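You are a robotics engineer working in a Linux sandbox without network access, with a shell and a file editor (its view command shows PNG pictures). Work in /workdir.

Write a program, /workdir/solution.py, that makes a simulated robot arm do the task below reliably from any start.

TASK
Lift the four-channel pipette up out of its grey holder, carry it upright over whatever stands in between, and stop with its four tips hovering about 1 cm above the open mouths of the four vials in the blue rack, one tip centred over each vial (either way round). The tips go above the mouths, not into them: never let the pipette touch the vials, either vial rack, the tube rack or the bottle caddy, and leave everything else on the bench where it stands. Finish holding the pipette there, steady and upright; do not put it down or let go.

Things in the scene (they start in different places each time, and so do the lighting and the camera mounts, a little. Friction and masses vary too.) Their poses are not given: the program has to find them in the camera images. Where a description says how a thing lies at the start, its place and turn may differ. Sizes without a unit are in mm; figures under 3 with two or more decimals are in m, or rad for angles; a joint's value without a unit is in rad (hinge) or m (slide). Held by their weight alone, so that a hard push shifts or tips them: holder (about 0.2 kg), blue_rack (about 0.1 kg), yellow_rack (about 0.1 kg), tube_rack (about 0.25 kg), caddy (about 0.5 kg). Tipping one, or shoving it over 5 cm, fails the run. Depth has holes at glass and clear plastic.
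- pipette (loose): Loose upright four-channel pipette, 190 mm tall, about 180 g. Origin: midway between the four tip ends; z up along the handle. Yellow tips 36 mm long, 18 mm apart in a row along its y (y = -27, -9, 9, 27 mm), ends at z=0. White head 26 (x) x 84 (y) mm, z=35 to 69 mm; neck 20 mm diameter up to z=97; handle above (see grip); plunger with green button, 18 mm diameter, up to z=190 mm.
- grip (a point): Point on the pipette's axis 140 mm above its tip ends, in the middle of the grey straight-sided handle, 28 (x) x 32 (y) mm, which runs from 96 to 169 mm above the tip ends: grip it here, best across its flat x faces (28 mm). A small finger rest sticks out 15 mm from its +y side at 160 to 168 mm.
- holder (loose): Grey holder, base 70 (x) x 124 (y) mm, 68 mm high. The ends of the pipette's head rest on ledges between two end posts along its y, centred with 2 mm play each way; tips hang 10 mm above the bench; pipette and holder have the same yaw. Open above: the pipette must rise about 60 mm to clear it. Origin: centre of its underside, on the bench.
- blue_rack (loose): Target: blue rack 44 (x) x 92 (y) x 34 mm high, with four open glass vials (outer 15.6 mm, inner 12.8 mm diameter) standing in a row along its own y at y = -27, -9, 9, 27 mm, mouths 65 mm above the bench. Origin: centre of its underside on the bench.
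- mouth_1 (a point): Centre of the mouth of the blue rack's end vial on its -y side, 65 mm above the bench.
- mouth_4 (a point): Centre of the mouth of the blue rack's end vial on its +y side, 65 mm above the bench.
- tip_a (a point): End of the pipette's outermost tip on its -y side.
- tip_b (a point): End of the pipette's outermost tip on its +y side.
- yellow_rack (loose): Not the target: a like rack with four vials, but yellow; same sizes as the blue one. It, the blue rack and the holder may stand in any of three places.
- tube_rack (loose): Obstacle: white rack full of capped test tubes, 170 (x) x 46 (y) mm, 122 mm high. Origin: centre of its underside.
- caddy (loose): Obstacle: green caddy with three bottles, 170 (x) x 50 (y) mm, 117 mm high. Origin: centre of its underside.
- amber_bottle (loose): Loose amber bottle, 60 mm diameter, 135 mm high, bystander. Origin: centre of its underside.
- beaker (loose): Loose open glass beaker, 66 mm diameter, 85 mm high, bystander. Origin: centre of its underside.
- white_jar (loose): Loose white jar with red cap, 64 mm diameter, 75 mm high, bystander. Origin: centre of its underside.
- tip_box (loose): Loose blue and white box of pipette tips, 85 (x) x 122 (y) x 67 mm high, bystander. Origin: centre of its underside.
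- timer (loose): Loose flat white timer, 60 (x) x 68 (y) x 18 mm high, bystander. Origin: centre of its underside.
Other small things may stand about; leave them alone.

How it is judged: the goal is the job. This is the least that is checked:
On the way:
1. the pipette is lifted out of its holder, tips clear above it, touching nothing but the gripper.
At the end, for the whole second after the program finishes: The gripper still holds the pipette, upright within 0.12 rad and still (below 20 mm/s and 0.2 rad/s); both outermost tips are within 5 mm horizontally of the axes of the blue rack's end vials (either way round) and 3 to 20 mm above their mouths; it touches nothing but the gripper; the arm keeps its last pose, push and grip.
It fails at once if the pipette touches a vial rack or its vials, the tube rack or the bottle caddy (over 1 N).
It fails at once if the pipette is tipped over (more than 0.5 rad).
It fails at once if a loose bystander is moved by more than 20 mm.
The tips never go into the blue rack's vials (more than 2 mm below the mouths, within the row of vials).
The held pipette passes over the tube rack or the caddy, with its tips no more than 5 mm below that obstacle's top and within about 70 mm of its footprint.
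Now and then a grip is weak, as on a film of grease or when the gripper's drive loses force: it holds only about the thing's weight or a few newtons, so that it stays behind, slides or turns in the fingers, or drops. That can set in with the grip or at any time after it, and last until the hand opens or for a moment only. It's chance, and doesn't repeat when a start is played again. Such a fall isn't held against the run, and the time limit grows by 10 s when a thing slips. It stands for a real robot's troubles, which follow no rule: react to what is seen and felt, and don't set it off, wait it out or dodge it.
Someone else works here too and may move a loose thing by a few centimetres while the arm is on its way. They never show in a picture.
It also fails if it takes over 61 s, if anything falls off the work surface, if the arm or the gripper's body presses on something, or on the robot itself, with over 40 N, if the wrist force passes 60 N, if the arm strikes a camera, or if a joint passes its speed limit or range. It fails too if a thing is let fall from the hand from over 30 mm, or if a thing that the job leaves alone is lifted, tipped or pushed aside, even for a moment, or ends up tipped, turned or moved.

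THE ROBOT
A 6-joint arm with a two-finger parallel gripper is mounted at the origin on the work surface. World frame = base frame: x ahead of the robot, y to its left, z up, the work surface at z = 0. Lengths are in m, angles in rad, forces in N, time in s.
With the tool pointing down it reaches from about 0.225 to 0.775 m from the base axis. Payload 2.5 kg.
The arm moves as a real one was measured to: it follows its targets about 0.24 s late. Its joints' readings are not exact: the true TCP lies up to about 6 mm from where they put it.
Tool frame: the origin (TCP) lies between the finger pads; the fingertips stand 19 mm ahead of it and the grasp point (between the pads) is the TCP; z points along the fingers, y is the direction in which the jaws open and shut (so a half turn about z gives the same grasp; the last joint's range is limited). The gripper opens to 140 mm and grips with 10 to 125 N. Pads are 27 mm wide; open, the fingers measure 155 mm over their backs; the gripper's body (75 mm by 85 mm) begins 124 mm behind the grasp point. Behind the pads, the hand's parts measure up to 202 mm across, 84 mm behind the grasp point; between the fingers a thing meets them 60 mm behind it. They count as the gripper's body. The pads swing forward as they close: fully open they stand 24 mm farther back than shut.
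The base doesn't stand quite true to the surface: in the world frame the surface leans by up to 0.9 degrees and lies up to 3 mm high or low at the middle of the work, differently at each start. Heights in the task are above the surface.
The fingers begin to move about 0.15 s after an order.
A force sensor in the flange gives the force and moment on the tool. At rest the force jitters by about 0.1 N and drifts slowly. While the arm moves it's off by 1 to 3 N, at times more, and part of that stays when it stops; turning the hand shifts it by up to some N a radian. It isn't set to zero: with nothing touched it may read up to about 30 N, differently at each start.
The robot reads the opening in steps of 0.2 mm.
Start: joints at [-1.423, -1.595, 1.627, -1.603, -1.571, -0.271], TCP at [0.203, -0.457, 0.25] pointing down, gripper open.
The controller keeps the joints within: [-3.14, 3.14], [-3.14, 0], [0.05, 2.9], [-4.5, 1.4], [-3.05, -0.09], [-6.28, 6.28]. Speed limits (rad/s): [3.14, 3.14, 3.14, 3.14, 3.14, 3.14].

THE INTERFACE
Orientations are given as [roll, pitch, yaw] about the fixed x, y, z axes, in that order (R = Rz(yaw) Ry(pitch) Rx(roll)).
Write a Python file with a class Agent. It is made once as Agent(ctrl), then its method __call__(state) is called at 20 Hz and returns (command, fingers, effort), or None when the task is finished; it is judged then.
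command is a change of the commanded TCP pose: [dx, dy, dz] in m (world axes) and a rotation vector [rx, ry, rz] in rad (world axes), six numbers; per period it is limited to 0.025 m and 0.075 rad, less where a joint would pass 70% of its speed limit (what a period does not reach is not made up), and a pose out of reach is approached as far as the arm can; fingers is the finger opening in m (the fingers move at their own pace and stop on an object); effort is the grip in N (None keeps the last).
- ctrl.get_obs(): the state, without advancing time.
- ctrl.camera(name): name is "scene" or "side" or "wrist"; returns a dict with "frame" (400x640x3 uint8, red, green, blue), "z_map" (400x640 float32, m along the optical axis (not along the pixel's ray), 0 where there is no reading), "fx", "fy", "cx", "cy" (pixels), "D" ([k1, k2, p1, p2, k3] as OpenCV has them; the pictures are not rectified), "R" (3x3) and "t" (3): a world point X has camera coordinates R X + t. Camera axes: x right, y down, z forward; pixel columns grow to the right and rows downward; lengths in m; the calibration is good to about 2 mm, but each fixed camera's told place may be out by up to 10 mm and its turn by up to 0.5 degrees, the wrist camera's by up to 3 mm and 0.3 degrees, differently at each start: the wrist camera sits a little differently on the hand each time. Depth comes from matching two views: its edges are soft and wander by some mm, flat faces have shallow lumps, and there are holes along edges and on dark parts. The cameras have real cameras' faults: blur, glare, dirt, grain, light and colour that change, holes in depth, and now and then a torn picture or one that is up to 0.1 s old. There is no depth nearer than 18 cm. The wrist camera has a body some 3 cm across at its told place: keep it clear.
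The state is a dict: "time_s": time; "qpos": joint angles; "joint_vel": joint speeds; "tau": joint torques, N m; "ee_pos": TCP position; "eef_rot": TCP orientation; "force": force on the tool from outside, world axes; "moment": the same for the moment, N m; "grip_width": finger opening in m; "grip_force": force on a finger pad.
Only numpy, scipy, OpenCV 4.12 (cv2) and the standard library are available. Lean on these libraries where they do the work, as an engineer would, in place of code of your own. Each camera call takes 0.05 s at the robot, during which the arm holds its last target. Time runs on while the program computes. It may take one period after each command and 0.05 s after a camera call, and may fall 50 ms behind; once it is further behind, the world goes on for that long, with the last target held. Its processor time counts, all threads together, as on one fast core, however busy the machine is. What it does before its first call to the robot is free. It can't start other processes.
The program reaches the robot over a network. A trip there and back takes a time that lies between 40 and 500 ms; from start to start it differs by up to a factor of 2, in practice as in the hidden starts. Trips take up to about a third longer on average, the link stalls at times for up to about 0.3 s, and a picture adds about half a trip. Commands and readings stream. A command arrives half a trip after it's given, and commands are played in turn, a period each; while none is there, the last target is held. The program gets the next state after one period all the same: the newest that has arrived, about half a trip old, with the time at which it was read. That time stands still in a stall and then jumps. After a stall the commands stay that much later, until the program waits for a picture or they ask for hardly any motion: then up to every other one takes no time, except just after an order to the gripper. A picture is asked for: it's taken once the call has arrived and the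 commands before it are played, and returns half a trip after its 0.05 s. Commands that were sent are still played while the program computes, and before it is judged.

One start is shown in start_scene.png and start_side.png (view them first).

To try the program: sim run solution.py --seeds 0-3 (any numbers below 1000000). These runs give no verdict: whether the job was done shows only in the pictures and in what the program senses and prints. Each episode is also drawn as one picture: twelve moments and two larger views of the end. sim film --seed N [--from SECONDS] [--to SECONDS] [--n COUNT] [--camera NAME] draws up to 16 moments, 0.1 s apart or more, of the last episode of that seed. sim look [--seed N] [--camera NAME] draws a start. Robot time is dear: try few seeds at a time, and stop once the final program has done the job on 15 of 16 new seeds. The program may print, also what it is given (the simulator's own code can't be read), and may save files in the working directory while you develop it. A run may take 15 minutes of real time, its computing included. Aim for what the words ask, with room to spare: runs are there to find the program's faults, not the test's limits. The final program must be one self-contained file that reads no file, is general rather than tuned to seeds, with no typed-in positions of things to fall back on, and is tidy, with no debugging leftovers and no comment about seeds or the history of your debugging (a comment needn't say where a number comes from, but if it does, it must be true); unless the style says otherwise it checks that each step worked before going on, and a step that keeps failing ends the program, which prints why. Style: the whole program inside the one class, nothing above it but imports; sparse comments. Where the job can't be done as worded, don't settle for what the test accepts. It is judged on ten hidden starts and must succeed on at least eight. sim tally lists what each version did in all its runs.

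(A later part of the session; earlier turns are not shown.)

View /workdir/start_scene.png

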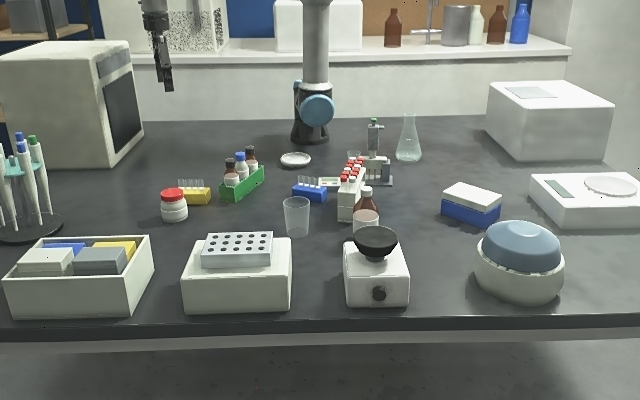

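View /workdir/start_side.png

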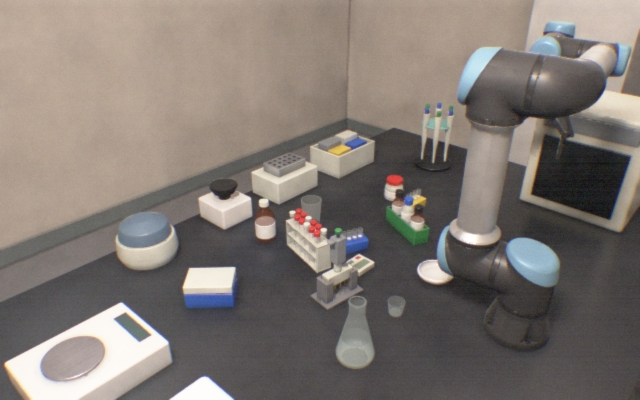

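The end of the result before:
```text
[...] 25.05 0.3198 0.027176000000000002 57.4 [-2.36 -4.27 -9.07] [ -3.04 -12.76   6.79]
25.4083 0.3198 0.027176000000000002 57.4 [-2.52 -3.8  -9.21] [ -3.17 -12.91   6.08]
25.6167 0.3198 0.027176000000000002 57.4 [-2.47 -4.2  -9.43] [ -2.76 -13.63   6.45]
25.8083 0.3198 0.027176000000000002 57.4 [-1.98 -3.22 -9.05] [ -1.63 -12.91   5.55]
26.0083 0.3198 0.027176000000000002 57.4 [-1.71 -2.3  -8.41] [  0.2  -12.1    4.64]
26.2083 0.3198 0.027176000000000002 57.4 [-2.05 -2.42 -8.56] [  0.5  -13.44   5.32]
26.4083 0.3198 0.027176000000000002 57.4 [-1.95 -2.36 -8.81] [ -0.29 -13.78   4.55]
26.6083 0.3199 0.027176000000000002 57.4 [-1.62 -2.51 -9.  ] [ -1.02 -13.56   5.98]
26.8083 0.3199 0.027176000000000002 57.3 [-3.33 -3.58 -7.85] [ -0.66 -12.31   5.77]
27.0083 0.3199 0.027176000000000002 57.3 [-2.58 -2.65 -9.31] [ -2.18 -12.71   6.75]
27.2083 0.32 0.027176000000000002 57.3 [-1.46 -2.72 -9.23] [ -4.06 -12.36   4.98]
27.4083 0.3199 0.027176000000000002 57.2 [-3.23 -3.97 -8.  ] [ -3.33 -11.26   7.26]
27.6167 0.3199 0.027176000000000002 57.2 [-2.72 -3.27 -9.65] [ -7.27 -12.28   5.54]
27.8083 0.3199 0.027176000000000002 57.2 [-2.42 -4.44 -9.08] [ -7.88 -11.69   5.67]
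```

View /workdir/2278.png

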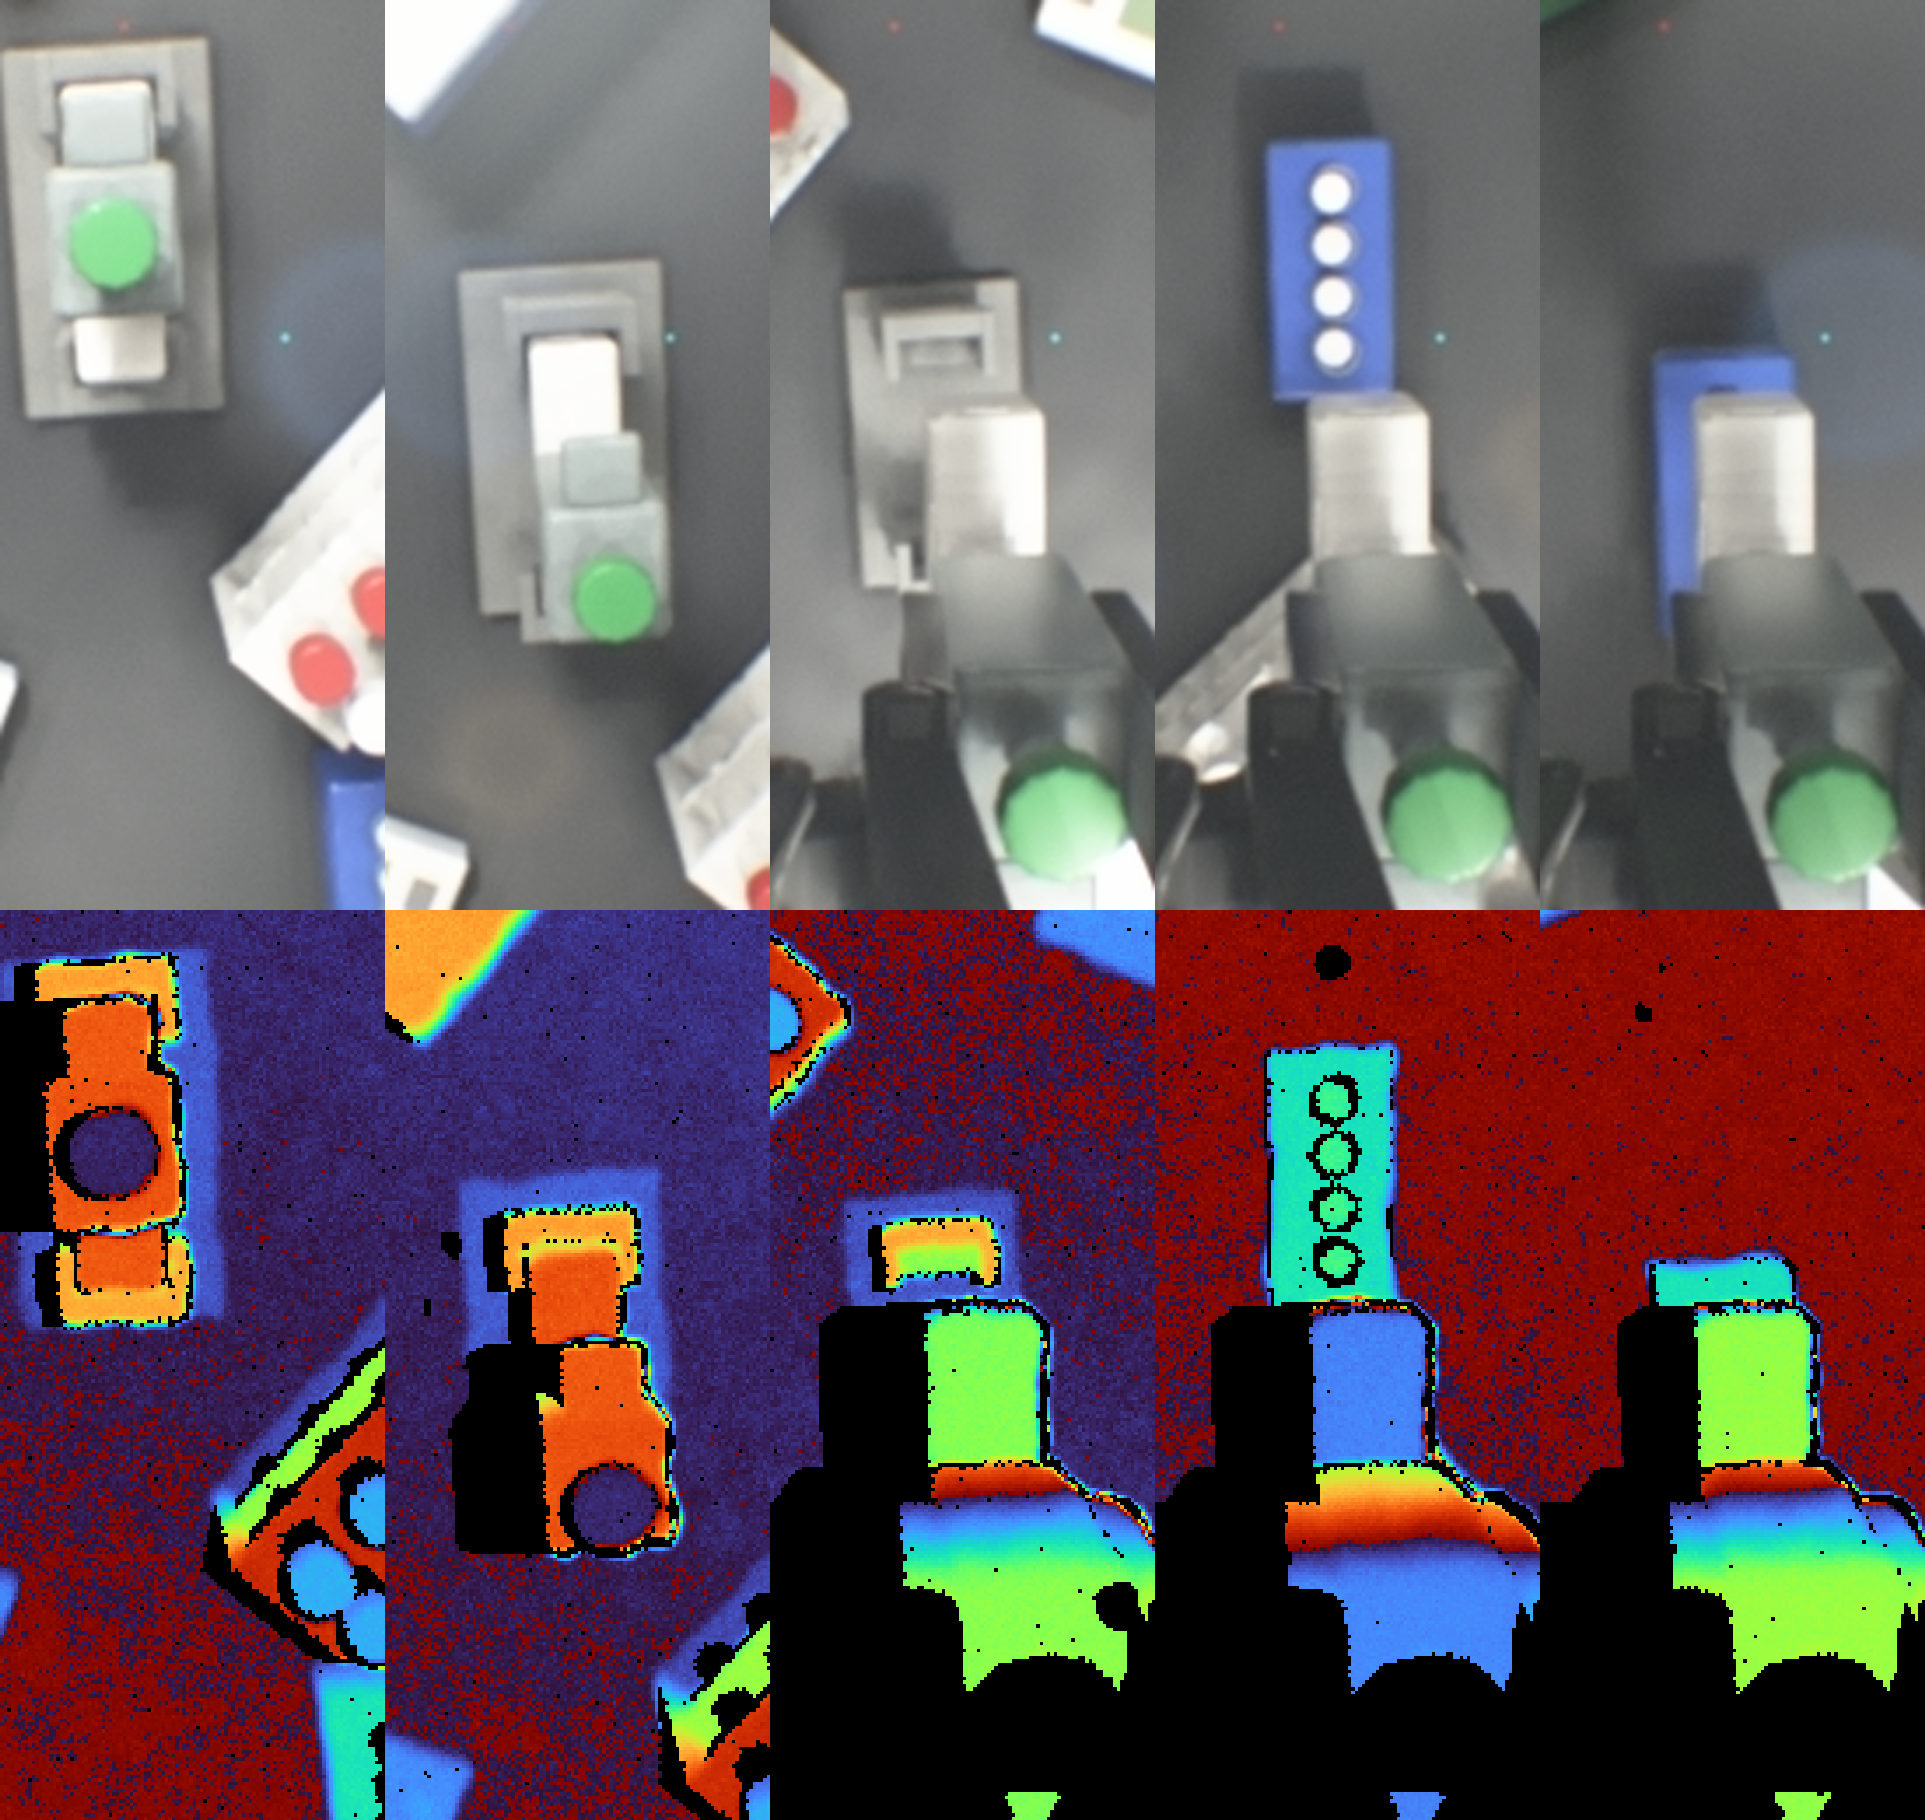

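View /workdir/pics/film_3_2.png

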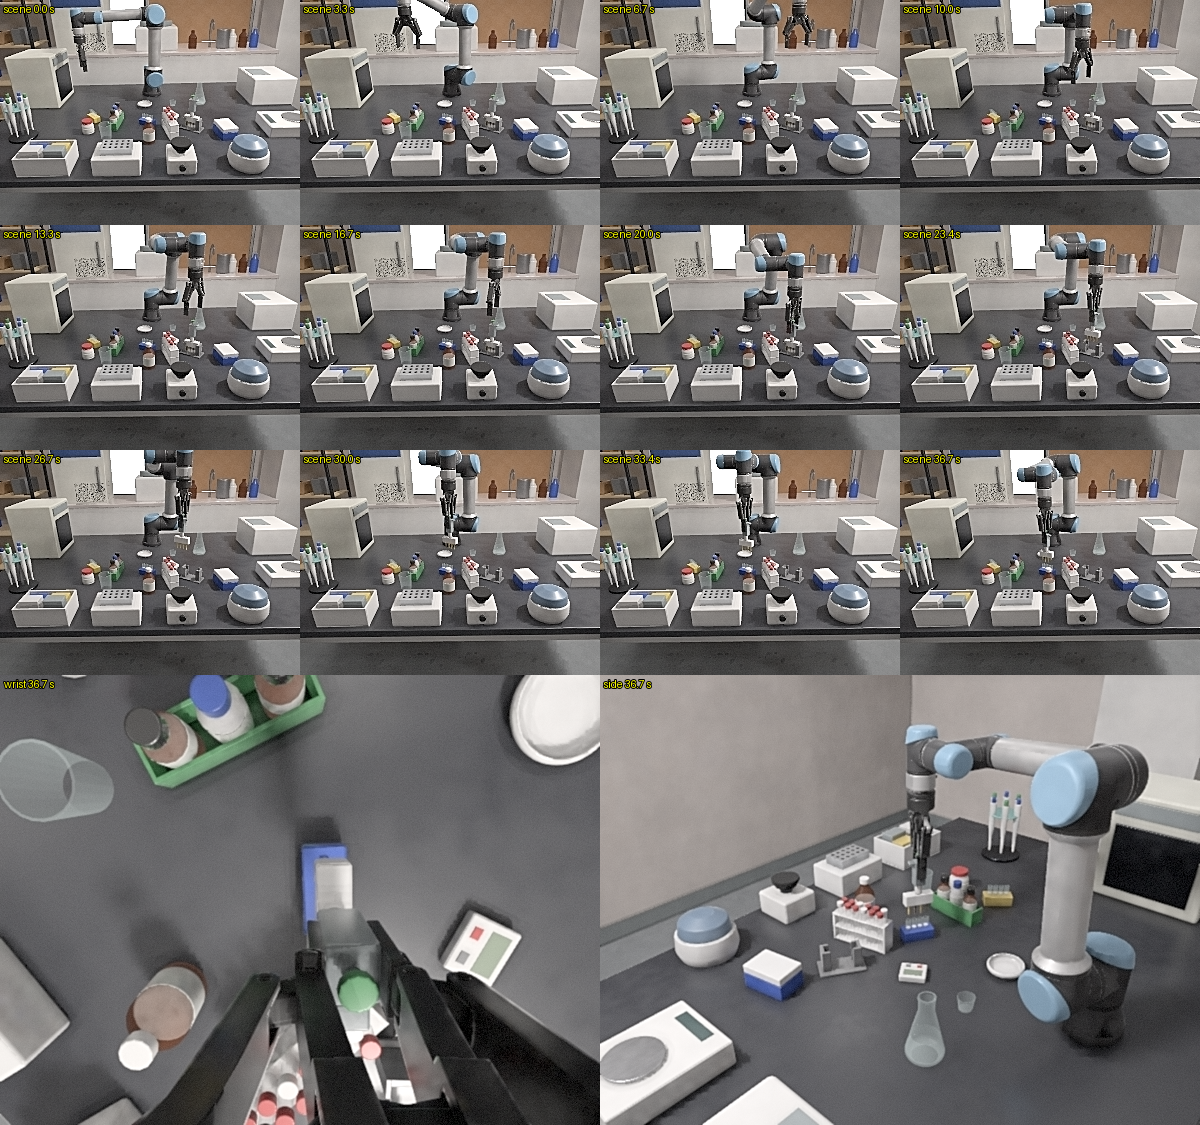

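```bash
cd /workdir; cat > solution.py <<'E'
from types import SimpleNamespace

import cv2
import numpy as np
from scipy.optimize import least_squares
from scipy.spatial.transform import Rotation


class Agent:
    """Carries the pipette from its holder to above the blue rack, guided by the wrist camera.

    Poses are [x, y, z, roll, pitch, yaw] with the yaw unwrapped. The pipette's frame is laid
    out like the tool's: origin between the tip ends, z down, x along the row of tips.
    """

    # Pipette, from its tip ends up.
    HEAD_BOTTOM, HEAD_TOP, GRIP, BUTTON = 0.035, 0.069, 0.140, 0.190
    HEAD_HALF = (0.042, 0.013)
    # Heights of the tip ends above the bench.
    SEATED, HOVER, CARRY = 0.010, 0.076, 0.170
    RACK_HALF, RACK_TOP = np.array([0.046, 0.022]), 0.034
    OPEN, EFFORT, FIRM_EFFORT = 0.075, 60.0, 110.0
    SURVEY_HEIGHT = 0.44
    SURVEY = [(0.44, -0.22), (0.44, 0.20), (0.54, 0.30), (0.56, 0.0), (0.54, -0.30),
              (0.34, -0.32), (0.34, 0.0), (0.34, 0.32)]

    def __init__(self, ctrl):
        self.ctrl = ctrl
        self.state = ctrl.get_obs()
        self.pose = np.r_[self.state["ee_pos"], self.state["eef_rot"]]
        self.pose[3] %= 2 * np.pi
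        self.fingers, self.effort = 0.14, self.EFFORT
        self.rays = None
        self.steps = self.job()

    def __call__(self, state):
        self.state = state
        try:
            return next(self.steps), self.fingers, self.effort
        except StopIteration:
            return None
        except RuntimeError as why:
            print(f"Stopped: {why}")
            return None

    # The job

    def job(self):
        pipette, rack, obstacles = yield from self.survey()
        for _ in range(4):
            seat, hold = yield from self.grasp(pipette)
            pipette = seat
            if not (yield from self.lift(seat, hold)):
                continue
            rack = self.facing(rack)
            outlook = self.outlook(rack, hold)
            yield from self.move(outlook, 0.3, via=self.crossing(outlook, obstacles))
            yield from self.hover(rack, hold)
            return
        raise RuntimeError("the pipette keeps slipping in the fingers")

    def survey(self):
        pipettes, racks, obstacles = [], [], []
        for x, y in self.SURVEY:
            yield from self.move([x, y, self.SURVEY_HEIGHT, np.pi, 0, 0])
            view = self.look()
            obstacles += self.find_obstacles(view)
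            pipettes += self.find_pipettes(view)
            racks += self.find_racks(view)
            if pipettes and racks and obstacles:
                return pipettes[-1], racks[-1], obstacles
        raise RuntimeError("the pipette, the blue rack or what stands between was not found")

    def sight_pipette(self, near):
        for _ in range(4):
            for seen in self.find_pipettes(self.look()):
                if np.linalg.norm(seen[:2] - near[:2]) < 0.12:
                    seen[5] = self.unwrap(seen[5], near[5])
                    return seen
            yield from self.move(self.raised(self.pose, 0.015))
        raise RuntimeError("the pipette is not seen standing in its holder")

    def grasp(self, pipette):
        """Grips the handle. Returns the pipette's pose in the holder and in the hand."""
        pipette = np.r_[pipette[:5], self.unwrap(pipette[5], 0)]
        for _ in range(4):
            self.fingers, self.effort = self.OPEN, self.EFFORT
            above = self.raised(pipette, self.GRIP + 0.09)
            # Two views a quarter turn apart separate the camera's mounting error from the pose.
            aside = above.copy()
            aside[5] += np.copysign(np.pi / 2, self.pose[5] - above[5])
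            yield from self.move(aside)
            first = yield from self.sight_pipette(pipette)
            if np.linalg.norm(first[:2] - pipette[:2]) > 0.015:
                pipette = first
                continue
            above[5] = first[5]
            yield from self.move(above)
            pipette = yield from self.sight_pipette(first)
            axes = [self.matrix(pose)[:2, :2] for pose in (aside, above)]
            error = np.linalg.solve(axes[1] - axes[0], pipette[:2] - first[:2])
            if np.linalg.norm(error) > 0.008:
                continue
            grip = self.raised(pipette, self.GRIP + 0.001)
            grip[:2] -= axes[1] @ error
            yield from self.move(self.raised(grip, 0.08), settle=False)
            if (yield from self.move(grip, 0.12, guard=8.0)):
                hold = self.measure_hold()
                if hold is not None and np.linalg.norm(self.grip_point(hold)[:2] - error) < 0.004:
                    yield from self.set_fingers(0.0)
                    if self.gripping():
                        return pipette, self.relative(self.pose, pipette)
                    yield from self.set_fingers(self.OPEN)
            yield from self.move(self.raised(grip, 0.09), 0.2)
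        raise RuntimeError("the handle could not be gripped")

    def lift(self, seat, hold):
        seated = self.pose.copy()
        for rise, speed in ((0.012, 0.05), (self.CARRY - self.SEATED, 0.15)):
            yield from self.move(self.raised(seated, rise), speed)
            now = self.measure_hold()
            if now is None:
                raise RuntimeError("the pipette is lost")
            if self.slipped(hold, now):
                yield from self.move(self.tool_pose(seat, now), 0.08, guard=5.0)
                yield from self.set_fingers(self.OPEN)
                yield from self.move(self.raised(seated, 0.09), 0.2)
                return False
        return True

    def hover(self, rack, hold):
        for _ in range(5):
            rack = yield from self.sight_rack(rack, hold)
            hold = self.measure_hold()
            if hold is None:
                raise RuntimeError("the pipette is lost")
            goal = self.tool_pose(self.raised(rack, self.HOVER), hold)
            above = self.raised(goal, self.CARRY - self.HOVER)
            yield from self.move(above, 0.2, settle=False)
            yield from self.move(goal, 0.12)
            seen = self.fit_rack(self.look(), rack)
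            now = self.measure_hold()
            if seen is not None and self.gap(seen, rack) < 0.003 and not self.slipped(hold, now):
                print("Done: the tips hover over the blue rack's vials.")
                return
            yield from self.move(above, 0.15, settle=False)
            yield from self.move(self.outlook(rack, hold), 0.2)
        raise RuntimeError("the tips would not stay over the vials")

    def sight_rack(self, rack, hold):
        """Measures the rack from straight above, following it if it has been moved."""
        for _ in range(5):
            view = self.look()
            fits = [self.fit_rack(view, seen) for seen in self.find_racks(view)]
            fits = [fit for fit in fits if fit is not None]
            if not fits:
                yield from self.move(self.raised(self.outlook(rack, hold, 0.15), 0.01), 0.2)
                continue
            seen = min(fits, key=lambda fit: np.linalg.norm(fit[:2] - rack[:2]))
            rack = np.r_[seen[:5], self.unwrap(seen[5], rack[5], np.pi)]
            if self.gap(self.outlook(rack, hold), self.pose) < 0.015:
                return rack
            yield from self.move(self.outlook(rack, hold), 0.2)
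        raise RuntimeError("the blue rack could not be measured from above")

    def outlook(self, rack, hold, back=0.095):
        """The tool pose from which the camera sees the whole rack past the pipette's head."""
        pose = self.raised(rack, self.CARRY)
        pose[:3] += self.matrix(rack) @ [-back, 0.02, 0]
        return self.tool_pose(pose, hold)

    def facing(self, rack):
        """The rack's pose the way round that takes least turning and stays well within reach."""
        def cost(yaw):
            reach = np.linalg.norm(rack[:2] - 0.15 * np.array([np.cos(yaw), np.sin(yaw)]))
            return abs(yaw - self.pose[5]) + 100 * max(0, reach - 0.68, 0.32 - reach)

        yaws = self.unwrap(rack[5], 0, np.pi) + np.pi * np.arange(-1, 2)
        return np.r_[rack[:5], min(yaws, key=cost)]

    def crossing(self, goal, obstacles):
        """A point above the obstacle that stands most nearly on the way to the goal."""
        start, end = self.pose[:2], goal[:2]
        centre = min(obstacles, key=lambda c: np.linalg.norm(c - start) + np.linalg.norm(c - end))
        share = np.clip((centre - start) @ (end - start) / np.sum((end - start) ** 2), 0.2, 0.8)
        away = start + share * (end - start) - centre
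        return share, centre + away * 0.04 / max(np.linalg.norm(away), 0.04)

    def gripping(self):
        return 0.024 < self.state["grip_width"] < 0.031

    def slipped(self, before, now):
        return abs(now[2] - before[2]) > 0.003 or self.gap(before, now) > 0.006

    # Motion

    def move(self, goal, speed=0.45, via=None, guard=None, settle=True):
        """Moves smoothly to the goal. Returns False if stopped by more than `guard` newtons."""
        start, goal = self.pose.copy(), np.array(goal, float)
        way = goal - start
        swing = np.arctan2(goal[1], goal[0]) - np.arctan2(start[1], start[0])
        bend, share = np.zeros(6), 0.5
        if via is not None:
            share, point = via
            bend[:2] = (point - (start + share * way)[:2]) / (share * (1 - share))
        length = np.linalg.norm(way[:3]) + np.linalg.norm(bend) / 3
        seconds = np.pi / 2 * max(length / speed, np.linalg.norm(way[3:]) / 1.4,
                                  abs(way[5] - swing) / 1.7, 0.2)
        force = self.state["force"][2]
        for phase in np.linspace(0, np.pi, int(seconds * 20) + 2)[1:]:
            s = (1 - np.cos(phase)) / 2
            yield self.step_to(start + s * way + s * (1 - s) * bend)
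            if guard and self.state["force"][2] - force > guard:
                yield self.step_to(self.raised(self.measured_pose(), 0.001))
                yield from self.settle()
                return False
        if settle:
            yield from self.settle()
        return True

    def step_to(self, pose):
        turn = Rotation.from_matrix(self.matrix(pose) @ self.matrix(self.pose).T)
        command = np.r_[pose[:3] - self.pose[:3], turn.as_rotvec()]
        self.pose = pose
        return command

    def settle(self):
        deadline, calm = self.state["time_s"] + 2.0, 0
        while calm < 3 and self.state["time_s"] < deadline:
            yield np.zeros(6)
            error = self.measured_pose() - self.pose
            there = np.linalg.norm(error[:3]) < 0.0007 and np.linalg.norm(error[3:]) < 0.003
            calm = calm + 1 if there else 0
        if not calm:
            self.pose = self.measured_pose()

    def set_fingers(self, opening):
        self.fingers = opening
        deadline, calm = self.state["time_s"] + 2.0, 0
        while calm < 4 and self.state["time_s"] < deadline:
            yield np.zeros(6)
            there = abs(self.state["grip_width"] - opening) < 0.003 if opening else self.gripping()
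            calm = calm + 1 if there else 0

    def measured_pose(self):
        return np.r_[self.state["ee_pos"], self.unwrap(self.state["eef_rot"], self.pose[3:])]

    # Vision

    def look(self):
        """A wrist picture with its world points and their heights above the bench."""
        shot = self.ctrl.camera("wrist")
        depth, R, t = shot["z_map"], np.array(shot["R"]), np.array(shot["t"])
        K = np.array([[shot["fx"], 0, shot["cx"]], [0, shot["fy"], shot["cy"]], [0, 0, 1]])
        view = SimpleNamespace(K=K, D=np.array(shot["D"], float), R=R, t=t, eye=-R.T @ t)
        if self.rays is None:
            pixels = np.indices(depth.shape)[::-1].reshape(2, -1).T
            self.rays = self.unproject(view, pixels).astype(np.float32).reshape(*depth.shape, 3)
        depth = np.where(depth > 0, depth, np.nan).astype(np.float32)
        view.points = cv2.transform(self.rays * depth[..., None], np.c_[R.T, view.eye])
        sparse = view.points[::8, ::8].reshape(-1, 3)
        view.bench, _ = self.fit_plane(sparse, 0.0, (0.02, 0.008, 0.003))
        view.height = view.points @ np.float32([*-view.bench[:2], 1]) - np.float32(view.bench[2])
        view.rgb = cv2.GaussianBlur(shot["frame"].astype(np.float32), (0, 0), 0.7)
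        r, g, b = cv2.split(view.rgb)
        view.red, view.green, view.blue = ((c - np.maximum(u, v)) / (c + 20)
                                           for c, u, v in ((r, g, b), (g, r, b), (b, r, g)))
        return view

    def find_obstacles(self, view):
        """Centres of the tube rack (red caps) and the caddy (green walls), where in view."""
        caps = (view.red > 0.25) & (abs(view.height - 0.12) < 0.012)
        walls = (view.green > 0.15) & (abs(view.height - 0.04) < 0.025)
        clouds = [view.points[mask][:, :2] for mask in (caps, walls) if mask.sum() > 150]
        return [np.percentile(cloud, [10, 90], axis=0).mean(0) for cloud in clouds]

    def find_racks(self, view):
        """Rough poses of the blue things of the rack's size and height."""
        racks = []
        for blob in self.blobs((view.blue > 0.15) & (abs(view.height - self.RACK_TOP) < 0.005), 150):
            centre, size, angle = cv2.minAreaRect(view.points[blob][:, :2].copy())
            if np.all(abs(np.sort(size)[::-1] - 2 * self.RACK_HALF) < 0.011):
                yaw = np.radians(angle + 90 * (size[1] > size[0]))
                racks.append(self.on_bench(view, centre, yaw))
        return racks

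    def fit_rack(self, view, rack):
        """Fits the rack's silhouette to the outer edge of the blue, of which part may be hidden."""
        grid = self.grid(np.arange(-0.065, 0.065, 0.0005), np.arange(-0.04, 0.04, 0.0005), -self.RACK_TOP)
        world = self.place(rack, grid)
        blue = self.sample(view, world) @ np.float32([-0.5, -0.5, 1])
        ground, peak = np.percentile(blue, [30, 97])
        if peak - ground < 15:
            return None
        mask = (blue > (ground + peak) / 2).astype(np.uint8)
        outline = max(cv2.findContours(mask, cv2.RETR_EXTERNAL, cv2.CHAIN_APPROX_NONE)[0], key=cv2.contourArea)
        hull = cv2.polylines(np.zeros_like(mask), [cv2.convexHull(outline)], True, 1, 5)
        cols, rows = outline[:, 0].T
        edge = world[rows, cols, :2][hull[rows, cols] > 0]
        shrink = self.RACK_TOP / (view.eye[2] - rack[2])

        def misfit(guess):
            axes = self.matrix([0, 0, 0, np.pi, 0, guess[2]])[:2, :2]
            points, eye = (edge - guess[:2]) @ axes, (view.eye[:2] - guess[:2]) @ axes
            wall = shrink * np.maximum(np.sign(points) * eye - self.RACK_HALF, 0)
            return np.max(abs(points) - self.RACK_HALF - wall, axis=1)

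        fit = least_squares(misfit, rack[[0, 1, 5]], loss="cauchy", f_scale=0.001,
                            x_scale=[1, 1, 30], gtol=1e-12, max_nfev=30)
        if np.sum(abs(fit.fun) < 0.0015) < max(100, 0.6 * len(edge)):
            return None
        return self.on_bench(view, fit.x[:2], fit.x[2])

    def find_pipettes(self, view):
        """Poses of what looks like the seated pipette, x pointing away from the finger rest."""
        found = []
        for blob in self.blobs(abs(view.height - 0.19) < 0.02, 200):
            top = view.points[blob]
            green = view.points[blob & (view.green > 0.1) & (view.height > 0.192)]
            if len(green) < 30 or np.ptp(top[:, :2], axis=0).max() > 0.08:
                continue
            rough = self.on_bench(view, np.median(green[:, :2], axis=0), 0)
            button = self.find_button(view, self.raised(rough, self.SEATED + self.BUTTON))
            if button is None:
                continue
            head = view.points[abs(view.height - 0.073) < 0.01][:, :2] - button[:2]
            head = head[np.linalg.norm(head, axis=1) < 0.052]
            if len(head) < 100:
                continue
            row = np.linalg.eigh(head.T @ head)[1][:, 1]
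            if np.percentile((top[:, :2] - button[:2]) @ row, [2, 98]).sum() > 0:
                row = -row
            pose = self.raised(self.on_bench(view, button[:2], np.arctan2(row[1], row[0])), self.SEATED)
            pose[5] += self.edge_turn(view, pose)
            found.append(pose)
        return found

    def edge_turn(self, view, pose):
        """The change of yaw that lines the pose up with the straight edges of head and holder."""
        span = np.linspace(-0.08, 0.08, 161)
        patch = self.sample(view, self.place(pose, self.grid(span, span, -0.03))).mean(2)

        def sharpness(degrees):
            turned = cv2.warpAffine(patch, cv2.getRotationMatrix2D((80, 80), degrees, 1), (161, 161),
                                    flags=cv2.INTER_CUBIC)[12:-12, 36:-36]
            return np.sum(np.diff(turned.sum(0)) ** 2) + np.sum(np.diff(turned.sum(1)) ** 2)

        coarse = max(np.arange(-16.0, 17.0), key=sharpness)
        return np.radians(max(coarse + np.linspace(-0.8, 0.8, 9), key=sharpness))

    def find_button(self, view, near):
        """Where the line of sight to the middle of the button's top meets the xy plane of `near`."""
        span = np.linspace(-0.03, 0.03, 201)
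        grid = self.grid(span, span, 0.0)
        green = self.sample(view, self.place(near, grid)) @ np.float32([-0.5, 1, -0.5])
        ground, peak = np.percentile(green, [30, 98.5])
        blobs = self.blobs(green > (ground + peak) / 2, 900)
        if peak - ground < 12 or not blobs:
            return None
        disc = min((grid[blob][:, :2] for blob in blobs), key=lambda p: np.linalg.norm(p.mean(0)))
        # Only the far half of the outline is the rim; the near half is the button's side.
        away = disc.mean(0) - ((view.eye - near[:3]) @ self.matrix(near))[:2]
        angles = np.arctan2(away[1], away[0]) + np.linspace(-1.6, 1.6, 21)
        normals = np.c_[np.cos(angles), np.sin(angles)]
        x, y, radius = np.linalg.lstsq(np.c_[normals, np.ones(21)], (disc @ normals.T).max(0), rcond=None)[0]
        return self.place(near, [x, y, 0]) if 0.0055 < radius < 0.012 else None

    def measure_hold(self):
        """The pipette's pose in the tool frame, or None if it is not between the fingers."""
        holds = []
        for _ in range(5):
            hold = self.find_held(self.look())
            if hold is not None:
                holds.append(hold)
            if len(holds) == 3:
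                break
        return np.median(holds, axis=0) if holds else None

    def find_held(self, view):
        tool = self.measured_pose()
        corner = self.find_head_end(view, tool)
        if corner is None:
            return None
        rise = self.BUTTON - self.HEAD_TOP
        button = self.find_button(view, np.r_[self.place(tool, [0, 0, corner[2] - rise]), tool[3:]])
        if button is None:
            return None
        # The button is too near for depth, but its distance from the head's end is known.
        eye, button = (np.array([view.eye, button]) - tool[:3]) @ self.matrix(tool)
        ray = (button - eye) / np.linalg.norm(button - eye)
        nearest = eye + ray * (ray @ (corner - eye))
        slack = self.HEAD_HALF[0] ** 2 + rise ** 2 - np.sum((nearest - corner) ** 2)
        if slack < 0:
            return None
        x, y, z = corner - (nearest - ray * np.sqrt(slack))
        pitch = np.arctan2(x, z) - np.arctan2(self.HEAD_HALF[0], rise)
        hold = np.r_[corner, -y / rise, pitch, 0]
        hold[:3] = self.place(hold, [-self.HEAD_HALF[0], 0, self.HEAD_TOP])
        return hold

    def find_head_end(self, view, tool):
        """The middle of the top edge at the head's visible end, in the tool frame."""
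        near = view.points[abs(view.points[..., 2] - tool[2] + 0.09) < 0.06]
        points = (near - tool[:3]) @ self.matrix(tool)
        points = points[np.all(abs(points - [0.04, 0, 0.09]) < [0.045, 0.022, 0.045], axis=1)]
        if len(points) < 200:
            return None
        plane, top = self.fit_plane(points, np.median(points[:, 2]), (0.005, 0.002, 0.0015))
        if len(top) < 150:
            return None
        x = np.percentile(top[:, 0], 99)
        left, right = np.percentile(top[:, 1], [3, 97])
        if not 0.017 < right - left < 0.031:
            return None
        y = (left + right) / 2
        return np.array([x, y, plane @ [x, y, 1]])

    def sample(self, view, points):
        """The picture's colours at a grid of world points."""
        seen = points @ view.R.T + view.t
        x, y = seen[..., 0] / seen[..., 2], seen[..., 1] / seen[..., 2]
        k1, k2, p1, p2, k3 = view.D
        r2 = x * x + y * y
        radial = 1 + r2 * (k1 + r2 * (k2 + r2 * k3))
        u = view.K[0, 0] * (x * radial + 2 * p1 * x * y + p2 * (r2 + 2 * x * x)) + view.K[0, 2]
        v = view.K[1, 1] * (y * radial + 2 * p2 * x * y + p1 * (r2 + 2 * y * y)) + view.K[1, 2]
        return cv2.remap(view.rgb, np.float32(u), np.float32(v), cv2.INTER_CUBIC, borderMode=cv2.BORDER_REPLICATE)

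    @staticmethod
    def unproject(view, pixels):
        flat = cv2.undistortPoints(np.ascontiguousarray(pixels, np.float32)[:, None], view.K, view.D)[:, 0]
        return np.c_[flat, np.ones(len(flat))]

    @staticmethod
    def blobs(mask, least):
        closed = cv2.morphologyEx(mask.astype(np.uint8), cv2.MORPH_CLOSE, np.ones((5, 5), np.uint8))
        count, labels, stats, _ = cv2.connectedComponentsWithStats(closed)
        return [mask & (labels == i) for i in range(1, count) if stats[i, cv2.CC_STAT_AREA] >= least]

    @staticmethod
    def fit_plane(points, level, bands):
        """Fits z = ax + by + c within ever narrower bands. Returns (a, b, c) and the inliers."""
        basis = np.c_[points[:, :2], np.ones(len(points))]
        plane = np.array([0, 0, level])
        for band in bands:
            keep = abs(points[:, 2] - basis @ plane) < band
            plane = np.linalg.lstsq(basis[keep], points[keep, 2], rcond=None)[0]
        return plane, points[keep]

    # Geometry

    @staticmethod
    def grid(xs, ys, z):
        return np.stack(np.broadcast_arrays(xs[:, None], ys[None, :], z), axis=-1)

    @staticmethod
    def on_bench(view, xy, yaw):
        return np.r_[xy, view.bench @ [*xy, 1], np.pi, 0, yaw]

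    @staticmethod
    def raised(pose, height):
        return pose + np.array([0, 0, height, 0, 0, 0])

    @staticmethod
    def unwrap(angle, near, period=2 * np.pi):
        return near + (angle - near + period / 2) % period - period / 2

    @staticmethod
    def matrix(pose):
        return Rotation.from_euler("xyz", pose[3:]).as_matrix()

    def place(self, pose, points):
        return points @ self.matrix(pose).T + pose[:3]

    def relative(self, frame, pose):
        axes = self.matrix(frame)
        angles = Rotation.from_matrix(axes.T @ self.matrix(pose)).as_euler("xyz")
        return np.r_[(pose[:3] - frame[:3]) @ axes, angles]

    def tool_pose(self, pipette, hold):
        """The tool pose that puts the held pipette at the given pose."""
        axes = self.matrix(pipette) @ self.matrix(hold).T
        angles = Rotation.from_matrix(axes).as_euler("xyz")
        return np.r_[pipette[:3] - axes @ hold[:3], self.unwrap(angles, pipette[3:])]

    def grip_point(self, pipette):
        return self.place(pipette, [0, 0, -self.GRIP])

    def gap(self, one, other):
        """How far apart two poses put the outermost tips."""
        tips = np.array([[-0.027, 0, 0], [0.027, 0, 0]])
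        return np.linalg.norm(self.place(one, tips) - self.place(other, tips), axis=1).max()
E
cat > devtail.py <<'E'

import pickle
np.set_printoptions(precision=1,suppress=True,linewidth=170)
Base=Agent
class Tap:
    def __init__(s,c): s.c=c; s.pics=[]
    def get_obs(s): return s.c.get_obs()
    def camera(s,n):
        p=s.c.camera(n); s.pics.append(dict(p,name=n,st=s.c.get_obs())); return p
class Agent(Base):
    def __init__(s,c):
        s.log=[]; s.calls=[]; super().__init__(Tap(c)); s.id=int(abs(s.state['force'][0])*1e4)
    def __call__(s,st):
        s.log.append(st)
        try: r=super().__call__(st)
        except Exception:
            import traceback; print(traceback.format_exc()); r=None
        if r is None:
            for n in ('wrist','side','scene'): s.ctrl.camera(n)
            g=[x['grip_force'] for x in s.log if x['grip_force']>0]
            print('id',s.id,'grip force',np.percentile(g or [0],[2,50,100]))
            pickle.dump((s.ctrl.pics,s.log,s.calls),open(f'data/r_{s.id}.pk','wb'))
        return r
def tap(n,show):
    f=getattr(Base,n)
    def g(s,*a,**k):
        r=f(s,*a,**k); s.calls.append((n,len(s.ctrl.pics)-1,None if r is None else np.array(r),s.pose.copy()))
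        if show: print(f"{s.state['time_s']:.1f} #{len(s.ctrl.pics)-1}",n,None if r is None else np.array(r).ravel()*1e3)
        return r
    setattr(Agent,n,g)
for n in 'find_pipettes fit_rack measure_hold relative'.split():
    if hasattr(Base,n): tap(n,VERBOSE)
for n in 'find_racks find_obstacles find_held find_head_end'.split(): tap(n,0)
E
cat > dev.sh <<'E'
(cat solution.py; echo "VERBOSE=${V:-1}"; cat devtail.py $2) > dev.py; sim run dev.py --seeds $1
E
cat > off.py <<'E'
import pickle,numpy as np,cv2,time,glob
from solution import Agent
np.set_printoptions(precision=1,suppress=True,linewidth=170)
class C:
    def get_obs(s): return s.p['st']
    def camera(s,n): return s.p
c=C(); A=None
def load(p):
    global A
    c.p=p; rays=A.rays if A else None
    A=Agent(c); A.rays=rays; return A,A.look()
if __name__=='__main__':
  for fn in glob.glob('data/p2*'):
    for i,p in enumerate([p for p in pickle.load(open(fn,'rb'))[0] if p['name']=='wrist']):
        t=time.time();a,v=load(p);t1=time.time()
        h=a.find_held(v);t2=time.time()
        print(i,'P',np.array(a.find_pipettes(v))*1e3,'R',[(r*1e3,a.fit_rack(v,r)*1e3 if a.fit_rack(v,r) is not None else None)[1] for r in a.find_racks(v)],'O',np.ravel(a.find_obstacles(v))*1e3,'H',h if h is None else h*1e3,round(t1-t,3),round(t2-t1,3))
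E
python3 off.py
```

```text
0 P [] R [] O [ 526.2 -209.4] H None 0.058 0.002
1 P [[  592.5   223.5     9.5  3141.6     0.  -2150.5]] R [array([ 537.1,  -23.8,   -1.5, 3141.6,    0. , 1053.1])] O [ 628.   100.7  532.2 -205.8] H None 0.019 0.002
2 P [[  597.9   225.2    12.7  3141.6     0.  -2153.5]] R [None] O [ 641.9  102.8  546.7 -188.4] H None 0.008 0.001
3 P [[  596.3   224.2    11.8  3141.6     0.  -2147.2]] R [None] O [639.8 101.2] H None 0.005 0.002
4 P [[  596.7   224.2    12.2  3141.6     0.  -2144.4]] R [] O [640.3  95.4] H None 0.007 0.006
5 P [[  599.3   230.     12.2  3141.6     0.  -2145.9]] R [] O [641.6 105.9] H None 0.008 0.006
6 P [] R [] O [641.4 106.4] H [ -9.1  -1.6 141.    8.9 -43.3   0. ] 0.006 0.008
7 P [] R [] O [641.5 106.3] H [ -7.8  -1.1 142.1   8.  -23.5   0. ] 0.005 0.007
8 P [] R [] O [642.1 105.4] H [ -8.4  -1.4 141.7   6.6 -33.8   0. ] 0.005 0.005
9 P [] R [] O [ 534.  -199.8] H [ -7.6  -1.8 142.1  13.3 -20.5   0. ] 0.005 0.005
10 P [] R [array([ 543. ,  -17.7,   -1. , 3141.6,    0. , 1049.1])] O [ 575.9 -194.4] H [ -6.6  -1.6 142.4  11.8 -16.    0. ] 0.005 0.005
11 P [] R [] O [ 537.8 -198.5] H [ -7.6  -1.8 142.2  13.3 -20.7   0. ] 0.005 0.006
0 P [[  518.7    73.9    10.4  3141.6     0.  -1121.8]] R [array([ 416.6, -354.8,    4.7, 3141.6,    0. , 1471.5])] O [ 552.2 -168.2] H None 0.008 0.001
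1 P [[  521.3    72.1    12.3  3141.6     0.  -1130.7]] R [None] O [ 470.7  212.2  555.6 -149.9] H None 0.005 0.001
2 P [[  524.     72.5    13.5  3141.6     0.  -1117.7]] R [] O [ 464.5  211.3  558.3 -140.5] H None 0.005 0.001
3 P [[  525.8    74.1    13.2  3141.6     0.  -1124.5]] R [] O [459.3 213.1] H None 0.005 0.002
4 P [[  525.5    73.2    12.9  3141.6     0.  -1120.6]] R [] O [ 480.3  212.4  508.8 -145.2] H None 0.006 0.004
5 P [[  523.8    67.6    12.9  3141.6     0.  -1126. ]] R [] O [ 464.4  207.1  563.1 -136.7] H None 0.005 0.005
6 P [] R [] O [482.8 201.6] H [ -3.8  -3.7 141.7   8.6 -12.5   0. ] 0.005 0.008
7 P [] R [] O [483.  201.6] H [ -3.8  -3.7 142.   11.2 -11.5   0. ] 0.005 0.008
8 P [] R [] O [464.3 206.8] H [ -4.9  -3.9 141.6  11.9 -18.8   0. ] 0.005 0.005
9 P [] R [] O [ 544.8 -176.9] H [ -3.5  -4.3 142.   21.9  -8.3   0. ] 0.005 0.005
10 P [] R [array([ 413.4, -362.7,    4.1, 3141.6,    0. , 1475.2])] O [] H [ -3.6  -4.4 142.   20.3  -9.9   0. ] 0.005 0.005
11 P [] R [] O [ 516.2 -189.1] H [ -3.7  -4.4 142.   21.7 -10.3   0. ] 0.005 0.006
```

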